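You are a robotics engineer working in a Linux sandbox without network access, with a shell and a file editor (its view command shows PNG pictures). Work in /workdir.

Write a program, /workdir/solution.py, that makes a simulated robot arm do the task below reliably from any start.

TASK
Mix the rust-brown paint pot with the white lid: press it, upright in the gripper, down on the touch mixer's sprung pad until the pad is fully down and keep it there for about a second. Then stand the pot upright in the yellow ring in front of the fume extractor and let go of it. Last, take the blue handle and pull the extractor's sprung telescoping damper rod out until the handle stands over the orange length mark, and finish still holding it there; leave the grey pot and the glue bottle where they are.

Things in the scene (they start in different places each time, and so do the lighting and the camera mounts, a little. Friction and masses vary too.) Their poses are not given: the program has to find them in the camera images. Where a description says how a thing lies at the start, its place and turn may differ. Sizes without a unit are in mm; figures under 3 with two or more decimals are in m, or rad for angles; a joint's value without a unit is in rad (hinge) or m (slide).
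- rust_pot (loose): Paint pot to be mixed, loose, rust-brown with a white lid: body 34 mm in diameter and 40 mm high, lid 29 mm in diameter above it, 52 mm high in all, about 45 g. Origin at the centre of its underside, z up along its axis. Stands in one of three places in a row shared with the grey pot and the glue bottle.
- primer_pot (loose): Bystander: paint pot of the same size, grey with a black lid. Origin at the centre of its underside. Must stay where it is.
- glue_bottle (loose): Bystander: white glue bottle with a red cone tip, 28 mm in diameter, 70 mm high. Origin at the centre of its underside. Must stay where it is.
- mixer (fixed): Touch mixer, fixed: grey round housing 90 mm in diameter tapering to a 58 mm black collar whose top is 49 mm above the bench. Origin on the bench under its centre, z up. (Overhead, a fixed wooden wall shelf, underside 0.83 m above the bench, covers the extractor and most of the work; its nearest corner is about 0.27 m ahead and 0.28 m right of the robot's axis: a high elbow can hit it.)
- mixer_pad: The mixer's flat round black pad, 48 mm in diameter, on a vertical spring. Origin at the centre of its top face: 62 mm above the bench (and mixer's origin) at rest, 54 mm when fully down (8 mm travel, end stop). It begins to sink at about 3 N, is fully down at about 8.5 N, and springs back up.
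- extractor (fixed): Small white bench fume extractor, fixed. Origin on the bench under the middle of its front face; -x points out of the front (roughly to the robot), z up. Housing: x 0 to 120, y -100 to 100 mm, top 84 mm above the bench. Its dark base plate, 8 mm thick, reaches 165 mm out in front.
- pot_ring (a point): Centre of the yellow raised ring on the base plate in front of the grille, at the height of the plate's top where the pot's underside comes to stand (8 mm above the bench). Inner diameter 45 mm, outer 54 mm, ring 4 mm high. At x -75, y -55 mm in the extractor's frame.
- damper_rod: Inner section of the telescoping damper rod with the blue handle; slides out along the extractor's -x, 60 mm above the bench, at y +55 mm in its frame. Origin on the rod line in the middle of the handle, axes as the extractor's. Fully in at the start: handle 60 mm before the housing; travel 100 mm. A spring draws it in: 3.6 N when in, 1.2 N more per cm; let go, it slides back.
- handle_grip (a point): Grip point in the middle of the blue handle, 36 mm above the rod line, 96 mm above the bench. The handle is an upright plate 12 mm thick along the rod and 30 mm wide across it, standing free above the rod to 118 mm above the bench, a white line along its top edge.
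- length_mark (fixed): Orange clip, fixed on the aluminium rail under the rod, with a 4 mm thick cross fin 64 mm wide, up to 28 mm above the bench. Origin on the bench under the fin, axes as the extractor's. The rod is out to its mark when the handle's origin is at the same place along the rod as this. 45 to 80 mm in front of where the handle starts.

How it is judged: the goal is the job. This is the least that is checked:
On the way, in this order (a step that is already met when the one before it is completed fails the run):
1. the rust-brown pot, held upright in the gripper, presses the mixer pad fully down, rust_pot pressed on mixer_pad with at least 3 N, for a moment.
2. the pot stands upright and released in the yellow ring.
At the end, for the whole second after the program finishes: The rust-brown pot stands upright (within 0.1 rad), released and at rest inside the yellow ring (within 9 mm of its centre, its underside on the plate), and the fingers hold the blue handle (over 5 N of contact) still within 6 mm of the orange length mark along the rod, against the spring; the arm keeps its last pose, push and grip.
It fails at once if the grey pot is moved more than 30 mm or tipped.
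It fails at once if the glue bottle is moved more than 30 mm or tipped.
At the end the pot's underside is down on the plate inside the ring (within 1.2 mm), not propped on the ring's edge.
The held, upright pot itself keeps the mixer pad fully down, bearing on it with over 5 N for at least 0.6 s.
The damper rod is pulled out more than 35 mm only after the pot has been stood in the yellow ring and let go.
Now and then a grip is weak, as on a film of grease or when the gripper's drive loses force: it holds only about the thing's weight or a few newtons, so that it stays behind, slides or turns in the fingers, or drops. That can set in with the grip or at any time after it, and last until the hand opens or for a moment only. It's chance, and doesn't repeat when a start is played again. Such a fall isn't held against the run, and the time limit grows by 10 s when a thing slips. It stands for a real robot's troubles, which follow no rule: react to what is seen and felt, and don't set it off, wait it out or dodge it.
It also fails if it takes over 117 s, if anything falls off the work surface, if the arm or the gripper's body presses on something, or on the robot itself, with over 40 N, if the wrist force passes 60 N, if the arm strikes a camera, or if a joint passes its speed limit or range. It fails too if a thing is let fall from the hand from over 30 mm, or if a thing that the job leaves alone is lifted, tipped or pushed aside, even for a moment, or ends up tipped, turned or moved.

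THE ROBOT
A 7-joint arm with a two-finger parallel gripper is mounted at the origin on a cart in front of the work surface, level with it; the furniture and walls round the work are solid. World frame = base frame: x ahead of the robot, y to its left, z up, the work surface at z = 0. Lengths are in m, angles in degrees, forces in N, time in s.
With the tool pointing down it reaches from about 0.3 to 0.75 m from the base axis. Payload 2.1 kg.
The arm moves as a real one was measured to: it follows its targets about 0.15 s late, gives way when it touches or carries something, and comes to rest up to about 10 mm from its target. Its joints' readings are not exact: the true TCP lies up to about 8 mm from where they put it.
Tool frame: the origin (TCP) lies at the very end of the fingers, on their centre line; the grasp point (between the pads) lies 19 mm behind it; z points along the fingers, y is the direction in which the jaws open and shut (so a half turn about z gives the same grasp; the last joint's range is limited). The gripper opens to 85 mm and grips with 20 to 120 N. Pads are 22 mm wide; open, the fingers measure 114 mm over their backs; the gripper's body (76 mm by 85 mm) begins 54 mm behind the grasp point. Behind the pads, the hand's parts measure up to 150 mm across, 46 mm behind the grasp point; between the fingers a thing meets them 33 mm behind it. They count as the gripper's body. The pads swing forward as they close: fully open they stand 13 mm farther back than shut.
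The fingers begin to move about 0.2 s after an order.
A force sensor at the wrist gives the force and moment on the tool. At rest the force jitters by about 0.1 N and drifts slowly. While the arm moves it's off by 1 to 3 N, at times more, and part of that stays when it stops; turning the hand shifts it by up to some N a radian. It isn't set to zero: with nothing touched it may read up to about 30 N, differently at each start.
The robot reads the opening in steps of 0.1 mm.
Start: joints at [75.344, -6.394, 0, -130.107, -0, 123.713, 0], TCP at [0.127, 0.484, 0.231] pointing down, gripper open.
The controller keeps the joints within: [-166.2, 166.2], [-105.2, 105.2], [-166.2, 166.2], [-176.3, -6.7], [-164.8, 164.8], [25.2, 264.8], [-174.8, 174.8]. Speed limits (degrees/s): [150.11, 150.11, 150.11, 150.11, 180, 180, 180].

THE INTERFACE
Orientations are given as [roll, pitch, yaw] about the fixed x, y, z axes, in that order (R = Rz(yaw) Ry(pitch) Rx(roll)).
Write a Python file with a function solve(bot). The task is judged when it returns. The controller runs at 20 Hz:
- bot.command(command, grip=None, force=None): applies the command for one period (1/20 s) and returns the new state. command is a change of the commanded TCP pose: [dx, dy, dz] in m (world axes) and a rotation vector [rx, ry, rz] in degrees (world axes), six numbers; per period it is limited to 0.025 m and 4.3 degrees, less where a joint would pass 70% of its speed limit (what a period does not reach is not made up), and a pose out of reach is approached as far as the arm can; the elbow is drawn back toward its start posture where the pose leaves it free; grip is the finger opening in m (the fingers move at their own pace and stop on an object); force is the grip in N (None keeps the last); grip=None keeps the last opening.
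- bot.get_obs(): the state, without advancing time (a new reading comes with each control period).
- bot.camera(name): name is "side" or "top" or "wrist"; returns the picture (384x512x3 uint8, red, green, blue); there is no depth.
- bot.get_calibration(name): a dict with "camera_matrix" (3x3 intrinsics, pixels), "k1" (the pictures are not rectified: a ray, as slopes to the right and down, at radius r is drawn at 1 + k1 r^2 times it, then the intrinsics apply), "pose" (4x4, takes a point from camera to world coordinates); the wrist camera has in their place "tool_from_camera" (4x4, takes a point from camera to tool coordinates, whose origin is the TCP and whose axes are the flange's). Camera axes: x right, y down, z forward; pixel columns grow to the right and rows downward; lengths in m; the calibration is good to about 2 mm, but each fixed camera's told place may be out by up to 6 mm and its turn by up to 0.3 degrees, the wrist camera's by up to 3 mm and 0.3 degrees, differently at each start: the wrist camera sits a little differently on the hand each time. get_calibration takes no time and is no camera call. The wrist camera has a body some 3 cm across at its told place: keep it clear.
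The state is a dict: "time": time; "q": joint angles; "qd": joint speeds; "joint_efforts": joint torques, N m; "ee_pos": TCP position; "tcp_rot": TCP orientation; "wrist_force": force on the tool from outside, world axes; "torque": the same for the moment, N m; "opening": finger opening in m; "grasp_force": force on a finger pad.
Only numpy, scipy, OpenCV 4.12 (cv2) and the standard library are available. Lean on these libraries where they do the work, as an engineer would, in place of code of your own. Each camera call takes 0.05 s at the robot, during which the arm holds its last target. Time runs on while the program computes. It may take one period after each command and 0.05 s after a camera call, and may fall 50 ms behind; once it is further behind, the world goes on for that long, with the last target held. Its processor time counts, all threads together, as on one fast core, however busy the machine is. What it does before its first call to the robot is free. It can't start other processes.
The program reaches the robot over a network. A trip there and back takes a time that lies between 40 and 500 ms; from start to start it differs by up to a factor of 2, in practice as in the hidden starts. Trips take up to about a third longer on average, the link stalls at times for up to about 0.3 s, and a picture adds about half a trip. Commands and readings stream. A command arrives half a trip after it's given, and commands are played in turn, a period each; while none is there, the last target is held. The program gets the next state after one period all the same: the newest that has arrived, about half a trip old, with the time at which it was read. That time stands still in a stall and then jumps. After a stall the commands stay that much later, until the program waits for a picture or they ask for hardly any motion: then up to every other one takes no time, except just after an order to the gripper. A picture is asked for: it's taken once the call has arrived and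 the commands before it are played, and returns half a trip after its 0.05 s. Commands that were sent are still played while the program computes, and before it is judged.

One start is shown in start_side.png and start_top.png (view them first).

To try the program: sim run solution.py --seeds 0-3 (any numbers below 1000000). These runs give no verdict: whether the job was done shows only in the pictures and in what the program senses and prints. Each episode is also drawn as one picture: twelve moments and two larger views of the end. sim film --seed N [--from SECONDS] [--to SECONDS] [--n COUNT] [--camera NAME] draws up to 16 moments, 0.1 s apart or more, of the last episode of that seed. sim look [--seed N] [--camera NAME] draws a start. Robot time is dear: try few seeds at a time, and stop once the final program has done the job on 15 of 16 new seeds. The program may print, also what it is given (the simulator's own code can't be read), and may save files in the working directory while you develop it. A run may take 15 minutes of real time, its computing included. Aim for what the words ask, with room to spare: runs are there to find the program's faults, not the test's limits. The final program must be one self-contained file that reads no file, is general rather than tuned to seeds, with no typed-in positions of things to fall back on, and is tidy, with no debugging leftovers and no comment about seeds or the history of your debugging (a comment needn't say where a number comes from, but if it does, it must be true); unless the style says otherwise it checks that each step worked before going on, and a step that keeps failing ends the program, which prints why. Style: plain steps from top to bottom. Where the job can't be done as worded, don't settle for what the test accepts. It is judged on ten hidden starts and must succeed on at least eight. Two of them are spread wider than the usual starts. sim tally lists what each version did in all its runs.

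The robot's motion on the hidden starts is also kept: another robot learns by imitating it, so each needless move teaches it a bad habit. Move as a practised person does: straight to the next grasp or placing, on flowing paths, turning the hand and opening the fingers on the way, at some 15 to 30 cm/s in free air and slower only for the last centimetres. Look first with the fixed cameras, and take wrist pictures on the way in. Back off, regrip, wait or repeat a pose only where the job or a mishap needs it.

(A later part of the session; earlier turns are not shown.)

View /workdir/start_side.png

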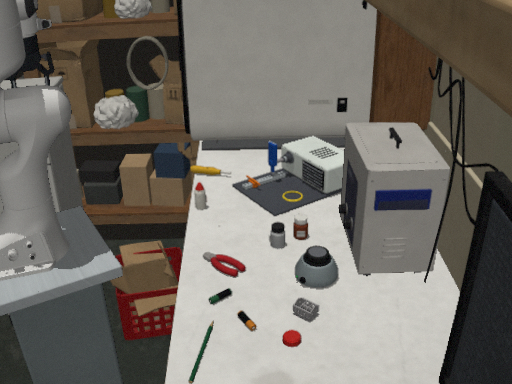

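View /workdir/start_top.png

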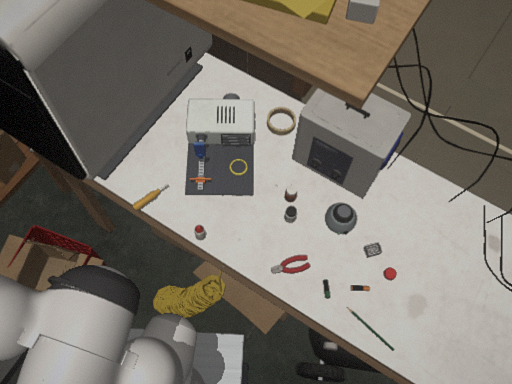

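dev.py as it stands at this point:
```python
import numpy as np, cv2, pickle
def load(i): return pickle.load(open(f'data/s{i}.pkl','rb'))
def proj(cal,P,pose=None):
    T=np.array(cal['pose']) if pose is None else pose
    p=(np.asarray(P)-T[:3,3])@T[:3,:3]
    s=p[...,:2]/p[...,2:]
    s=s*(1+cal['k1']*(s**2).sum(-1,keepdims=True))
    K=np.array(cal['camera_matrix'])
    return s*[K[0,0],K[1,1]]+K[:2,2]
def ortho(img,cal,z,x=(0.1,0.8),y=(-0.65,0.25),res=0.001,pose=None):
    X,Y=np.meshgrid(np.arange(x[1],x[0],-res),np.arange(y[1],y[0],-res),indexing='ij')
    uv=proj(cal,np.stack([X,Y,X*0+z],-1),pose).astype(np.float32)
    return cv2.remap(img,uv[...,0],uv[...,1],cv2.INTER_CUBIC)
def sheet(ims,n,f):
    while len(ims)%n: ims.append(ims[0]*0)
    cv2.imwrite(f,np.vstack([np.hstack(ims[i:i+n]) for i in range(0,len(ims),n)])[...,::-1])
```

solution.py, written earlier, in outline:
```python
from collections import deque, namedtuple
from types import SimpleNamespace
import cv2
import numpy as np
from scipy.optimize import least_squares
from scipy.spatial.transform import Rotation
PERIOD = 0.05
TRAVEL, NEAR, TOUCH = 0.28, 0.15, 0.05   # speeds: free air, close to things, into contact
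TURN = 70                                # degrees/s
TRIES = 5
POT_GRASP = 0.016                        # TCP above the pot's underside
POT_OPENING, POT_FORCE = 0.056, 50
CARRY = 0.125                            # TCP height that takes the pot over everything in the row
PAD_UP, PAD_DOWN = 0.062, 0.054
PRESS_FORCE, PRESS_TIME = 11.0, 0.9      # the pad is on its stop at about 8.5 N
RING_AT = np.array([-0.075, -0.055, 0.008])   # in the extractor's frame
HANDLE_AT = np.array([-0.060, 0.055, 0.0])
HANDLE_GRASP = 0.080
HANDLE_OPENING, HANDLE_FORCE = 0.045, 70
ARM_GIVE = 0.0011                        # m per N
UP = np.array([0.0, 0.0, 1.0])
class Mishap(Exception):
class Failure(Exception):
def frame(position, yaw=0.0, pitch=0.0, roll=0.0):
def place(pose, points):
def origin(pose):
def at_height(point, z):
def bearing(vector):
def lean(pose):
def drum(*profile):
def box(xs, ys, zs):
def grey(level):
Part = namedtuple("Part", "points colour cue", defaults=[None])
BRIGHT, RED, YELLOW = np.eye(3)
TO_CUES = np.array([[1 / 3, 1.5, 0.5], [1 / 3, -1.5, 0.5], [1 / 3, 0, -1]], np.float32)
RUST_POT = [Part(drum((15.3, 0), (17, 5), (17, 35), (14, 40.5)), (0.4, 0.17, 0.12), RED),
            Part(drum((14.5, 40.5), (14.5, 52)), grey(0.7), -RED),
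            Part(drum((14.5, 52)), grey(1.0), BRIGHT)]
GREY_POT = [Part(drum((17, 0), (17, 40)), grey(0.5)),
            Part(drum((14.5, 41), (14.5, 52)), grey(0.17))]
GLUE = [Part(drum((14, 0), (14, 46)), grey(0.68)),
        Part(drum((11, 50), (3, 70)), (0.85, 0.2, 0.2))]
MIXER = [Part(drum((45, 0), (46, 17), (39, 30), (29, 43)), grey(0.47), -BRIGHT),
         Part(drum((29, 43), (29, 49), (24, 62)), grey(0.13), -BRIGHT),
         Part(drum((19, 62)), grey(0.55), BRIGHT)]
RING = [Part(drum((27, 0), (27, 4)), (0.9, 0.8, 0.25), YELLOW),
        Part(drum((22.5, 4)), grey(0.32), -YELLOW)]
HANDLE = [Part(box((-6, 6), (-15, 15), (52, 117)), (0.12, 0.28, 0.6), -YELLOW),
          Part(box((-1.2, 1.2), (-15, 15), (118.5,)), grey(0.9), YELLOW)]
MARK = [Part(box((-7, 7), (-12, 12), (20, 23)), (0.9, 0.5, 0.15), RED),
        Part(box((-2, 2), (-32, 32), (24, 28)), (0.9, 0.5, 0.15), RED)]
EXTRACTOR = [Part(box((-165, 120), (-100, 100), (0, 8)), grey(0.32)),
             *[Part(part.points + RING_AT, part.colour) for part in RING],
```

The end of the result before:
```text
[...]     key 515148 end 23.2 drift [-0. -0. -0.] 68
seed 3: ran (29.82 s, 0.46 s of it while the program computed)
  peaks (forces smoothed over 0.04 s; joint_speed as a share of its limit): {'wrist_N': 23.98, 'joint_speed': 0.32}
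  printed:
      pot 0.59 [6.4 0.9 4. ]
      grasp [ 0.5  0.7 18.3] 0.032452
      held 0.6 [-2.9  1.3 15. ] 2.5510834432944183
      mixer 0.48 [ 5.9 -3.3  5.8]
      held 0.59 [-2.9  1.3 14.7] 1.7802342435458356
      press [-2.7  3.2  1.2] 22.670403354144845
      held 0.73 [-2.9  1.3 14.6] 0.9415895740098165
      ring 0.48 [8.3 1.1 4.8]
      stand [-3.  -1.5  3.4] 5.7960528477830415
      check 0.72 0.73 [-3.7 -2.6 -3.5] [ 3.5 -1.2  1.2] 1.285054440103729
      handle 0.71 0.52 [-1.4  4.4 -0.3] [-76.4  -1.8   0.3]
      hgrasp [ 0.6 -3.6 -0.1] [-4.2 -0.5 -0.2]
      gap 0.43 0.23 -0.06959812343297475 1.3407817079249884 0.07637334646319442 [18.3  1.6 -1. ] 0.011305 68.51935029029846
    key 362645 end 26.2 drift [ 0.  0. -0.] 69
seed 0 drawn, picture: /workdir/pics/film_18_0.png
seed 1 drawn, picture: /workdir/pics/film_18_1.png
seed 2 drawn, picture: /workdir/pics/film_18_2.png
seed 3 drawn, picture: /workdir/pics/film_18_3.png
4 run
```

```bash
cd /workdir; cat > lg.py <<'E'
import sys
from dev import *
np.set_printoptions(precision=1,suppress=True,linewidth=200)
d=pickle.load(open(f'data/r_{sys.argv[1]}.pkl','rb'))
a,b=float(sys.argv[2]),float(sys.argv[3]); st=int(sys.argv[4]) if len(sys.argv)>4 else 1
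c=d['log'][0][2]['ee_pos'].copy(); pi={p[3]:p for p in d['pics']}
for i,(u,g,o) in enumerate(d['log']):
    if i in pi and a<=o['time']<=b: print('PIC',pi[i][2]['time'],pi[i][2]['ee_pos']*1000)
    c=c+u[:3]
    if a<=o['time']<=b and (i%st==0 or g is not None): print(round(o['time'],2),c*1000,o['ee_pos']*1000,o['tcp_rot'][:2],o['wrist_force'],round(o['opening']*1000,1),round(o['grasp_force']),g if g is not None else '')
E
cat > ps.py <<'E'
import sys
from dev import *
ims=[]
for k in sys.argv[1:]:
    d=pickle.load(open(f'data/r_{k}.pkl','rb'))
    for n,im,o,_ in d['pics'][2:]:
        im=(255*(im/255.)**.8).astype(np.uint8); cv2.putText(im,'%s %.1f'%(k,o['time']),(5,20),0,.6,(255,0,255),2); ims.append(im)
sheet(ims,4,'a.png')
E
python3 lg.py 377867 6.5 19 2; python3 ps.py 377867 375629
```

View /workdir/a.png

```text
6.59 [ 436.6 -162.1   22.2] [ 429.5 -159.9   23.7] [178.7   0.4] [-1.1 -5.3 -3.3] 56.0 0 
6.7 [ 436.6 -162.1   22.2] [ 430.2 -159.9   23.5] [178.8   0.4] [-1.3 -5.6 -3. ] 56.0 0 
6.8 [ 436.6 -162.1   22.2] [ 430.7 -159.8   23.6] [178.9   0.5] [-1.2 -5.2 -3.4] 48.9 0 
6.89 [ 436.6 -162.1   22.2] [ 430.9 -159.6   23.6] [179.    0.5] [-1.2 -5.4 -3.1] 35.2 0 
6.97 [ 436.6 -162.1   22.3] [ 432.  -160.    24.3] [179.1   0.5] [-0.8 -5.5 -3.2] 32.2 50 
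7.1 [ 436.6 -162.1   24.7] [ 432.  -159.6   24. ] [179.2   0.6] [-1.2 -5.3 -3.5] 32.2 50 
7.17 [ 436.6 -162.1   32.4] [ 432.  -159.3   23.9] [179.2   0.6] [-1.6 -5.6 -1. ] 32.2 50 
7.27 [ 436.6 -162.1   45.5] [ 432.1 -159.4   23.9] [179.3   0.6] [-1.9 -5.5  0.1] 32.2 50 
7.37 [ 436.6 -162.1   60.9] [ 432.3 -159.4   23.9] [179.3   0.7] [-2.2 -5.5  0.6] 32.2 50 
7.47 [ 436.6 -162.1   76.3] [ 432.5 -159.4   23.9] [179.4   0.7] [-2.2 -5.6  0.6] 32.2 50 
7.58 [ 436.6 -162.4   91.7] [ 432.8 -159.4   24. ] [179.4   0.8] [-1.7 -5.6 -2.1] 32.2 50 
7.69 [ 436.5 -166.7  105.1] [ 434.3 -159.5   24.8] [179.6   0.7] [-1.6 -5.7 -4.3] 32.2 50 
7.8 [ 436.1 -180.8  114. ] [ 439.2 -161.3   30.8] [-180.     0.1] [-1.7 -5.6 -3.9] 32.2 50 
7.88 [ 435.4 -204.7  118.4] [ 442.9 -162.5   40.6] [-179.6   -0.3] [-1. -5. -5.] 32.2 50 
7.97 [ 434.6 -232.6  120.9] [ 445.1 -162.9   55.6] [-179.3   -0.4] [-0.8 -5.  -3.6] 32.2 50 
8.08 [ 433.8 -260.8  123.2] [ 445.8 -162.7   75.6] [-179.1   -0.3] [-1.5 -5.1 -3.3] 32.2 50 
8.19 [ 433.  -289.   125.6] [ 444.9 -163.7   94.2] [-178.9   -0.3] [-1.1 -3.7 -3.8] 32.2 50 
8.29 [ 432.2 -317.3  128. ] [ 443.1 -171.   107.7] [-178.9   -0.4] [-1.9 -3.3 -2.3] 32.2 50 
8.37 [ 431.4 -345.5  130.3] [ 441.4 -183.   114.6] [-178.8   -0.6] [-1.4 -3.2 -2.4] 32.2 50 
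8.47 [ 430.7 -372.2  131.8] [ 437.7 -208.3  120.7] [-178.8   -0.9] [-0.7 -4.4 -4.4] 32.2 50 
8.57 [ 430.1 -391.6  129.3] [ 432.8 -239.3  125.5] [-178.9   -1.3] [-1.6 -5.2 -4.1] 32.2 50 
8.68 [ 429.9 -400.4  121.4] [ 428.8 -274.9  129.2] [-179.3   -1.7] [-1.4 -5.6 -4.4] 32.2 50 
8.77 [ 429.8 -401.9  112.9] [ 427.4 -298.7  131. ] [-179.8   -1.9] [-0.9 -5.8 -3.7] 32.2 50 
8.89 [ 429.8 -401.9  108.7] [ 426.3 -333.3  133.2] [179.6  -2.1] [-1.8 -6.3 -4.6] 32.2 50 
8.99 [ 429.8 -401.9  108. ] [ 425.4 -360.6  135. ] [179.4  -2.1] [-1.4 -6.7 -3.6] 32.2 50 
9.07 [ 429.8 -401.9  108. ] [ 424.2 -381.2  135.1] [179.2  -2. ] [-1.6 -7.  -3. ] 32.2 50 
PIC 9.7083 [ 427.2 -400.9  106.6]
9.78 [ 429.9 -401.9  108. ] [ 426.9 -401.2  106.7] [179.1   0. ] [-1.3 -6.  -3.6] 32.2 50 
9.93 [ 430.8 -402.9  107.3] [ 427.1 -400.9  106.6] [179.1   0.1] [-1.4 -5.8 -3.6] 32.2 50 
10.03 [ 433.6 -406.   105.3] [ 427.4 -400.7  106.6] [179.1   0.1] [-1.3 -5.8 -3.7] 32.2 50 
10.12 [ 438.3 -411.3  101.8] [ 427.5 -400.7  106.6] [179.1   0.1] [-1.3 -5.8 -3.6] 32.2 50 
10.22 [ 443.  -416.5   97.6] [ 427.4 -400.6  106.5] [179.2   0.1] [-1.3 -5.9 -3.6] 32.2 50 
10.32 [ 445.8 -419.6   93. ] [ 427.6 -400.5  106.5] [179.2   0.1] [-1.2 -6.  -3.7] 32.2 50 
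10.44 [ 446.7 -420.6   88.1] [ 428.2 -400.9  106.9] [179.3  -0. ] [-1.2 -5.9 -3.3] 32.2 50 
10.54 [ 446.7 -420.6   83. ] [ 428.9 -401.6  107.2] [179.4  -0.1] [-1.6 -5.6 -3.7] 32.2 50 
10.62 [ 446.7 -420.6   77.9] [ 430.6 -403.4  106.8] [179.4  -0.2] [-1.  -5.6 -3.7] 32.2 50 
10.75 [ 446.7 -420.6   72.8] [ 435.2 -408.9  103.3] [179.3  -0.3] [-1.3 -5.5 -3.6] 32.2 50 
10.83 [ 446.7 -420.6   68. ] [ 438.2 -412.5   99.1] [179.3  -0.2] [-1.7 -5.2 -3.1] 32.2 50 
10.93 [ 446.7 -420.6   64.5] [ 440.3 -415.2   92.7] [179.2   0.1] [-0.9 -5.9 -3.1] 32.2 50 
11.03 [ 446.7 -420.6   62.9] [ 440.8 -415.7   86.4] [179.2   0.5] [-1.8 -6.1 -0.6] 32.2 50 
11.13 [ 446.7 -420.6   62.7] [ 440.9 -415.8   83.4] [179.3   0.7] [-2.2 -5.4  1.3] 32.2 50 
11.23 [ 446.7 -420.6   62.7] [ 440.8 -415.8   82.2] [179.4   0.8] [-2.2 -5.7  2.8] 32.2 50 
11.32 [ 446.7 -420.6   62.7] [ 440.8 -415.8   80.7] [179.4   0.8] [-2.4 -5.1  4. ] 32.2 50 
PIC 11.9833 [ 441.1 -416.1   79. ]
12.03 [ 446.7 -420.6   62.7] [ 441.1 -416.2   79. ] [180.    0.8] [-7.5 -2.1 17.6] 32.2 52 
12.1 [ 446.7 -420.6   62.7] [ 441.1 -416.2   79. ] [180.    0.8] [-7.6 -2.  17.4] 32.2 52 
12.13 [ 446.7 -420.6   62.7] [ 441.1 -416.2   79.1] [180.    0.8] [-7.7 -2.1 17.5] 32.2 52 
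12.23 [ 446.7 -420.6   62.7] [ 441.1 -416.2   79. ] [180.    0.8] [-7.7 -2.1 17.5] 32.2 52 
12.4 [ 446.7 -420.6   62.8] [ 441.1 -416.1   79. ] [180.    0.8] [-7.6 -2.2 17.6] 32.2 52 
12.5 [ 446.7 -420.6   65.1] [ 441.  -416.2   79. ] [180.    0.8] [-7.6 -2.  17.6] 32.2 52 
12.63 [ 446.7 -420.6   72.6] [ 441.1 -416.1   79. ] [180.    0.8] [-7.6 -2.1 17.8] 32.2 52 
12.71 [ 446.7 -420.6   85.2] [ 441.1 -416.2   79. ] [180.    0.8] [-7.6 -2.1 17.8] 32.2 52 
12.81 [ 447.4 -419.3   99.3] [ 441.1 -416.2   79.1] [180.    0.8] [-7.6 -2.  17.6] 32.2 52 
12.91 [ 451.4 -411.5  109.9] [ 441.  -416.2   79. ] [180.    0.8] [-7.5 -2.  17.5] 32.2 52 
13.04 [ 460.4 -394.2  115.1] [ 441.1 -416.2   79.2] [180.    0.8] [-7.3 -2.3 14.4] 32.2 51 
13.09 [ 472.6 -370.5  116.7] [ 441.2 -416.3   79.4] [180.    0.8] [-7.  -2.4 11. ] 32.2 51 
13.18 [ 485.5 -345.4  117.6] [ 441.5 -416.5   79.9] [-180.     0.7] [-5.7 -3.5  3.5] 32.2 50 
13.32 [ 498.5 -320.4  118.5] [ 447.1 -419.3   87.9] [-179.9   -0.1] [-2.4 -5.2 -2.4] 32.2 50 
13.41 [ 511.4 -295.3  119.4] [ 452.3 -419.2   96.3] [-179.8   -0.7] [-1.6 -7.4 -4.2] 32.2 50 
13.51 [ 524.3 -270.2  120.2] [ 459.8 -411.2  105.8] [-179.6   -0.9] [-2.3 -7.4 -3.5] 32.2 50 
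13.61 [ 537.2 -245.2  121.1] [ 471.6 -393.2  112.2] [-179.4   -0.7] [-1.7 -8.7 -3. ] 32.2 50 
13.72 [ 550.2 -220.1  122. ] [ 487.2 -364.1  113.7] [-179.1   -0.5] [-1.6 -7.1 -4. ] 32.2 50 
13.82 [ 563.1 -195.   122.8] [ 501.9 -332.   112.9] [-179.    -0.2] [ 0.5 -6.7 -5.4] 32.2 50 
13.93 [ 575.9 -170.1  123.6] [ 514.2 -304.9  113.1] [-179.   -0.] [-0.9 -6.1 -3.5] 32.2 50 
14.03 [ 587.3 -147.6  122.7] [ 527.  -277.8  114.6] [-179.    -0.1] [-0.9 -7.4 -3.7] 32.2 50 
14.12 [ 595.  -130.8  117.7] [ 538.  -255.1  116. ] [-179.    -0.3] [-0.6 -7.  -3.8] 32.2 50 
14.22 [ 599.  -120.1  108.4] [ 549.  -231.5  117.1] [-179.    -0.5] [-1.2 -7.8 -2.6] 32.2 50 
14.32 [ 600.9 -114.    96. ] [ 559.8 -205.   117.8] [-179.1   -0.6] [-0.6 -6.5 -3.5] 32.2 50 
14.43 [ 601.7 -111.4   83.7] [ 571.3 -176.8  119.9] [-179.2   -0.9] [-0.3 -7.  -4. ] 32.2 50 
14.54 [ 601.8 -110.9   75.7] [ 583.5 -148.5  123.6] [-179.6   -1.3] [-0.2 -5.9 -3.3] 32.2 50 
14.64 [ 601.8 -110.9   73.2] [ 591.1 -128.4  123.4] [-179.9   -1.4] [ 0.4 -5.7 -2.1] 32.2 50 
14.69 [ 601.8 -110.9   73. ] [ 593. -121.  121.] [-179.8   -1.2] [ 0.5 -6.1 -2.7] 32.2 50 
14.8 [ 601.8 -110.9   73. ] [ 593.3 -110.5  110.5] [-179.4   -0.4] [ 0.6 -6.6 -3.1] 32.2 50 
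PIC 15.4333 [ 597.5 -107.8   72.5]
15.53 [ 602.1 -111.1   72.6] [ 597.4 -107.8   72.5] [-179.2    0.4] [-0.1 -7.1 -3.7] 32.2 50 
15.67 [ 604.  -112.2   70. ] [ 597.4 -108.1   72.5] [-179.2    0.4] [-0.3 -7.1 -3.9] 32.2 50 
15.77 [ 608.1 -114.6   64.4] [ 597.3 -108.2   72.4] [-179.2    0.4] [-0.1 -7.1 -3.8] 32.2 50 
15.84 [ 613.7 -117.9   56.7] [ 597.4 -108.2   72.5] [-179.2    0.4] [-0.2 -7.2 -3.8] 32.2 50 
15.97 [ 618.7 -120.9   49. ] [ 597.3 -108.2   72.4] [-179.2    0.4] [-0.2 -7.1 -3.7] 32.2 50 
16.08 [ 621.7 -122.7   42.4] [ 597.2 -108.6   72.3] [-179.2    0.5] [-0.3 -7.3 -3.9] 32.2 50 
16.18 [ 622.6 -123.2   37. ] [ 597.  -109.7   71.9] [-179.3    0.6] [-0.6 -6.7 -3.4] 32.2 50 
16.27 [ 622.6 -123.3   32. ] [ 597.9 -111.4   70. ] [-179.4    0.6] [-0.4 -6.4 -3.1] 32.2 50 
16.37 [ 622.6 -123.3   27.7] [ 600.9 -114.1   65.1] [-179.5    0.6] [-0.6 -6.9 -3.1] 32.2 50 
16.47 [ 622.6 -123.3   25.2] [ 605.4 -117.5   56.8] [-179.5    0.6] [-0.3 -7.1 -4.2] 32.2 50 
16.48 [ 622.6 -123.3   24.5] [ 605.8 -117.8   56. ] [-179.5    0.7] [-0.6 -7.1 -4.1] 32.2 50 
16.57 [ 622.6 -123.3   24.4] [ 610.2 -120.3   46.7] [-179.4    0.7] [ 0.1 -7.  -4.1] 32.2 50 
16.76 [ 622.6 -123.3   24.4] [ 614.2 -121.6   34.1] [-179.4    0.8] [-7.7 -2.5 27.8] 32.2 54 
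16.81 [ 622.6 -123.3   24.4] [ 615.4 -121.5   34.2] [-179.5    0.7] [-0.4 -6.9 -1.3] 32.2 50 0.056
16.86 [ 622.6 -123.3   24.4] [ 615.7 -121.4   34.1] [-179.5    0.8] [-1.  -6.6  1.5] 32.2 50 
16.98 [ 622.6 -123.3   24.4] [ 615.7 -121.4   34. ] [-179.6    0.9] [-1.8 -6.1  4.6] 32.2 50 
17.08 [ 622.6 -123.3   24.6] [ 615.8 -121.5   33.9] [-179.7    0.9] [-1.8 -6.   4.6] 32.2 50 
17.18 [ 622.6 -123.3   26.9] [ 615.8 -121.5   33.9] [-179.8    1. ] [-1.8 -5.8  4.9] 32.2 50 
17.27 [ 622.6 -123.3   34.4] [ 615.9 -121.5   33.9] [-179.8    1. ] [-1.8 -5.8  4.9] 32.2 50 
17.38 [ 622.6 -123.3   47.2] [ 616.  -121.5   33.8] [-179.8    1. ] [ 0.1 -7.1 -2. ] 33.6 7 
17.46 [ 622.6 -123.3   62.2] [ 615.3 -122.2   31.1] [-179.8    1.1] [ 0.1 -7.1 -2.5] 45.5 0 
17.52 [ 622.6 -123.2   77.3] [ 614.9 -122.7   28.5] [-179.8    1.1] [ 0.2 -7.  -3.4] 54.1 0 0.045
17.64 [ 622.4 -121.6   91.8] [ 614.8 -123.1   25.8] [-179.8    1.1] [-0.3 -7.1 -3.9] 56.0 0 
17.73 [ 621.6 -116.6  104.9] [ 617.3 -123.3   27.6] [-179.9    0.9] [-0.1 -6.5 -3.5] 56.0 0 
17.79 [ 620.4 -108.1  116.6] [ 620.3 -123.5   30.1] [180.    0.6] [ 0.  -7.1 -4.2] 56.0 0 
17.93 [618.9 -98.1 127.8] [ 628.2 -124.8   42.8] [179.3  -0.4] [ 0.6 -6.7 -4. ] 56.0 0 
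18.05 [617.4 -88.1 138.3] [ 630.9 -125.8   62.6] [179.   -0.7] [ 0.6 -6.7 -3.4] 56.0 0 
18.15 [616.2 -77.9 145.7] [ 630.9 -125.5   80.4] [178.9  -0.8] [ 0.2 -7.  -3.2] 51.3 0 
18.2 [615.5 -67.8 148.6] [ 630.5 -124.7   88.7] [178.9  -0.7] [ 0.4 -7.4 -2.5] 45.5 0 
18.31 [615.  -57.5 148.5] [ 629.6 -120.5  104.2] [178.8  -0.5] [ 0.2 -7.3 -3.4] 45.0 0 
18.41 [614.6 -47.3 147.7] [ 629.4 -111.4  115.6] [178.9  -0.3] [ 1.2 -8.3 -3.1] 45.0 0 
18.57 [614.2 -37.1 146.9] [628.3 -92.3 131.1] [179.2  -0.3] [-0.5 -7.7 -2.7] 45.0 0 
18.68 [613.8 -26.9 146.2] [626.7 -80.3 140.8] [179.3  -0.4] [ 0.9 -8.1 -2.6] 45.0 0 
18.77 [613.5 -18.2 145.5] [624.8 -69.7 146.3] [179.4  -0.4] [-0.2 -6.5 -1.7] 45.0 0 
18.88 [613.3 -13.1 145.1] [622.9 -58.8 147.1] [179.6  -0.5] [ 0.6 -7.3 -1.7] 45.0 0 
18.98 [613.2 -11.5 145. ] [620.8 -47.5 144.9] [179.9  -0.6] [ 0.8 -6.1 -3.3] 45.0 0
```

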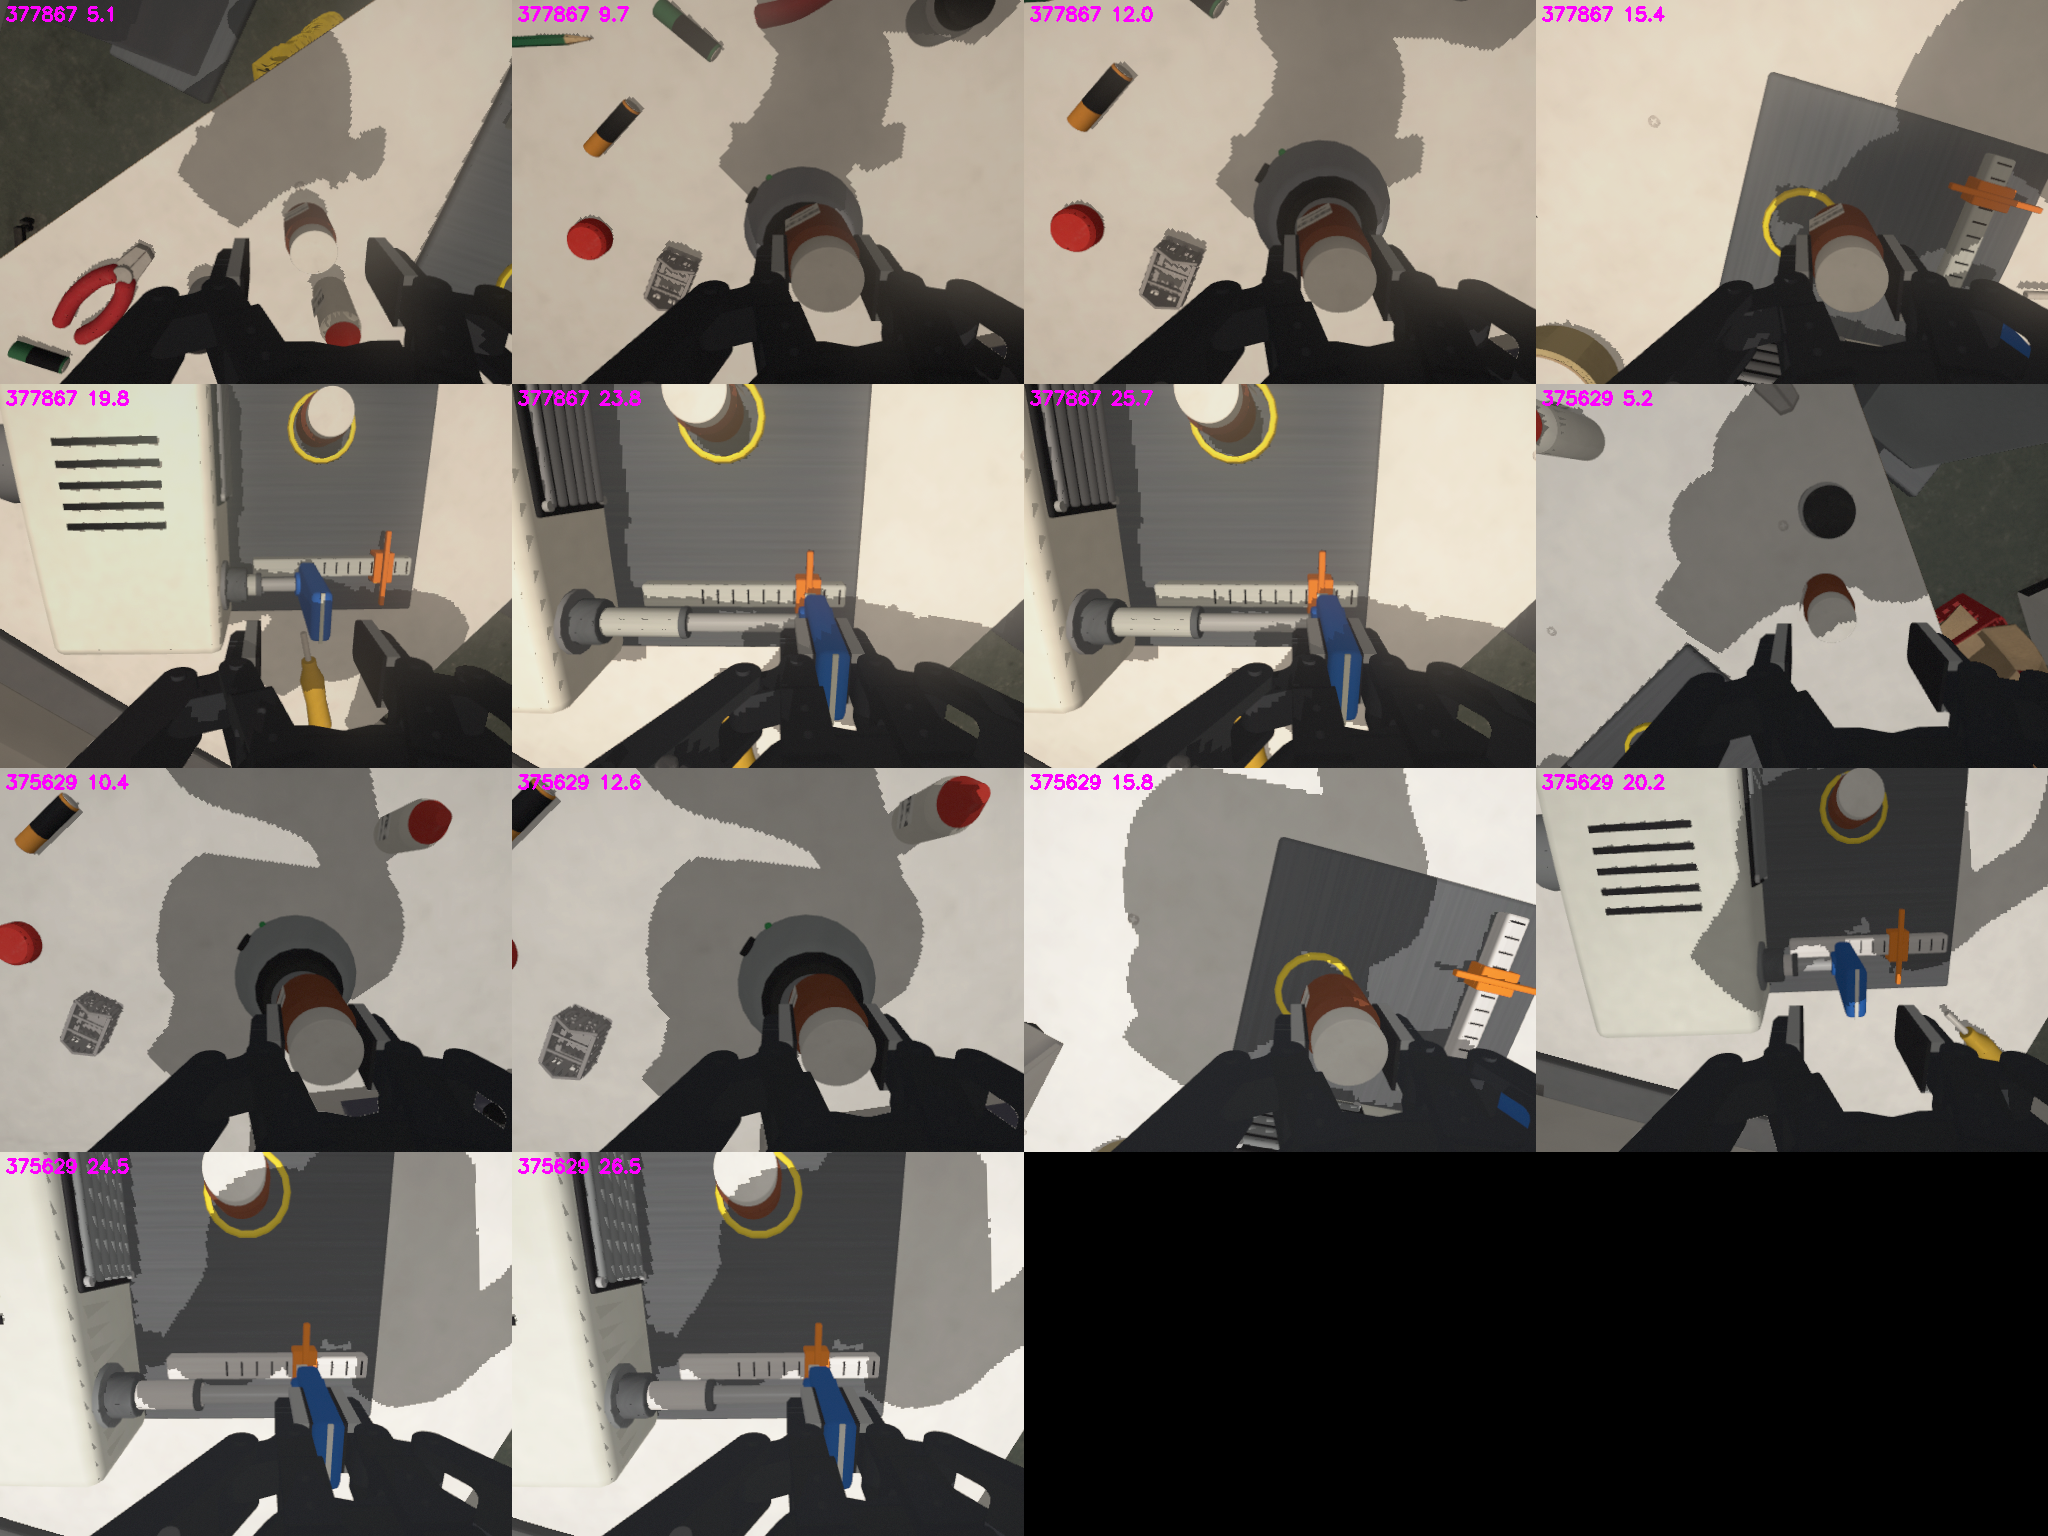

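```bash
cd /workdir; cat > t8.py <<'E'
from dev import *
import solution as S
from solution import *
np.set_printoptions(precision=1,suppress=True,linewidth=200)
rings={'old':RING,'new':[Part(drum((26.6,2.2)),0,YELLOW),Part(drum((22.2,2.2)),0,-YELLOW)],'new2':[Part(drum((26.2,2.2)),0,YELLOW),Part(drum((22.,2.2)),0,-YELLOW)]}
for f,r0,yw in(('635761',[.652,-.133,.01],6),('485657',[.645,-.125,.008],-7)):
    d=pickle.load(open(f'data/x_{f}.pkl','rb')); wc=d['wc']
    for n,im,o,_ in d['pics'][7:13]:
        H=frame(o['ee_pos'],*o['tcp_rot'][::-1]); v=View(im,wc,H@wc['tool_from_camera'])
        out=[]
        for k,m in rings.items():
            s,T=locate(v,m,frame(r0),20,np.array([10,10,20,0,0,0])); out+=[k,round(s,2),origin(T)*1000]
        g=frame(r0) if n in('left','h15') else H@frame(.016*UP,roll=180)
        s,T=locate(v,RUST_POT,g,20,LEANING)
        print(n,*out,'pot',round(s,2),origin(T)*1000,T[:2,2]*57)
ims=[]
for f in('635761','485657'):
    d=pickle.load(open(f'data/x_{f}.pkl','rb'))
    ims.append(cv2.resize(d['pics'][10][1][180:280,245:375],None,fx=6,fy=6,interpolation=cv2.INTER_CUBIC))
for f in('377867','375629','515148','362645'):
    d=pickle.load(open(f'data/r_{f}.pkl','rb'))
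    ims.append(cv2.resize(d['pics'][6][1][0:100,250:380],None,fx=6,fy=6,interpolation=cv2.INTER_CUBIC))
sheet(ims,2,'a.png')
E
python3 t8.py
```

View /workdir/a.png

```text
ring12 old 0.94 [ 651.8 -133.9    8.2] new 0.94 [ 650.4 -134.4   14.6] new2 0.94 [ 649.5 -134.7   17.8] pot 0.8 [ 651.5 -128.8  107.1] [-1.9  0.3]
ring07 old 0.64 [ 651.8 -132.8    9.6] new 0.64 [ 650.4 -133.3   14.4] new2 0.64 [ 649.5 -133.7   17.1] pot 0.84 [ 647.9 -130.6   55.5] [0.  0.7]
ring04 old 0.52 [ 652.1 -132.1    9.6] new 0.51 [ 650.5 -132.7   13.8] new2 0.48 [ 649.6 -133.1   16.1] pot 0.82 [ 646.3 -130.1   26.1] [0.3 0.5]
down old 0.51 [ 651.7 -132.    10.7] new 0.46 [ 650.  -132.6   16.2] new2 0.42 [ 649.2 -133.    18.2] pot 0.83 [ 646.2 -130.2   15.9] [0.2 0.7]
left old 0.7 [ 651.5 -133.9    8.6] new 0.73 [ 650.2 -134.3   15.2] new2 0.73 [ 649.4 -134.6   18.9] pot 0.9 [ 646.5 -131.6   16.6] [-0.3  0.8]
h15 old 0.7 [ 647.6 -137.9    9.6] new 0.71 [ 648.3 -137.    16. ] new2 0.72 [ 648.9 -136.3   19.9] pot 0.81 [ 640.8 -137.8   16.1] [4.4 5.6]
ring12 old 0.8 [ 645.  -125.7    6.6] new 0.8 [ 643.6 -125.9   12.6] new2 0.8 [ 642.7 -126.    15.7] pot 0.91 [ 641.9 -125.4  102. ] [-2.3  0.5]
ring07 old 0.61 [ 644.9 -124.4    7.6] new 0.61 [ 643.3 -124.6   12.6] new2 0.61 [ 642.3 -124.8   15.2] pot 0.9 [ 635.3 -126.7   52.2] [-0.2  0.8]
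ring04 old 0.48 [ 645.3 -123.     7.2] new 0.48 [ 643.4 -123.5   12. ] new2 0.46 [ 642.3 -123.7   14.5] pot 0.86 [ 635.9 -126.8   22. ] [-0.5  0.6]
down old 0.48 [ 644.8 -122.8    7.9] new 0.47 [ 642.8 -123.3   13.8] new2 0.44 [ 641.8 -123.6   16.2] pot 0.86 [ 638.2 -125.7   13.3] [-0.6  0.6]
left old 0.8 [ 645.1 -125.2    6.4] new 0.8 [ 643.6 -125.5   13. ] new2 0.8 [ 642.7 -125.6   16.6] pot 0.87 [ 637.4 -128.8   14.8] [0.8 1.8]
h15 old 0.71 [ 643.3 -122.5    6.9] new 0.71 [ 643.9 -121.9   13.1] new2 0.71 [ 644.4 -121.5   16.9] pot 0.99 [ 640.2 -123.9   14.5] [-1.2  0.7]
```

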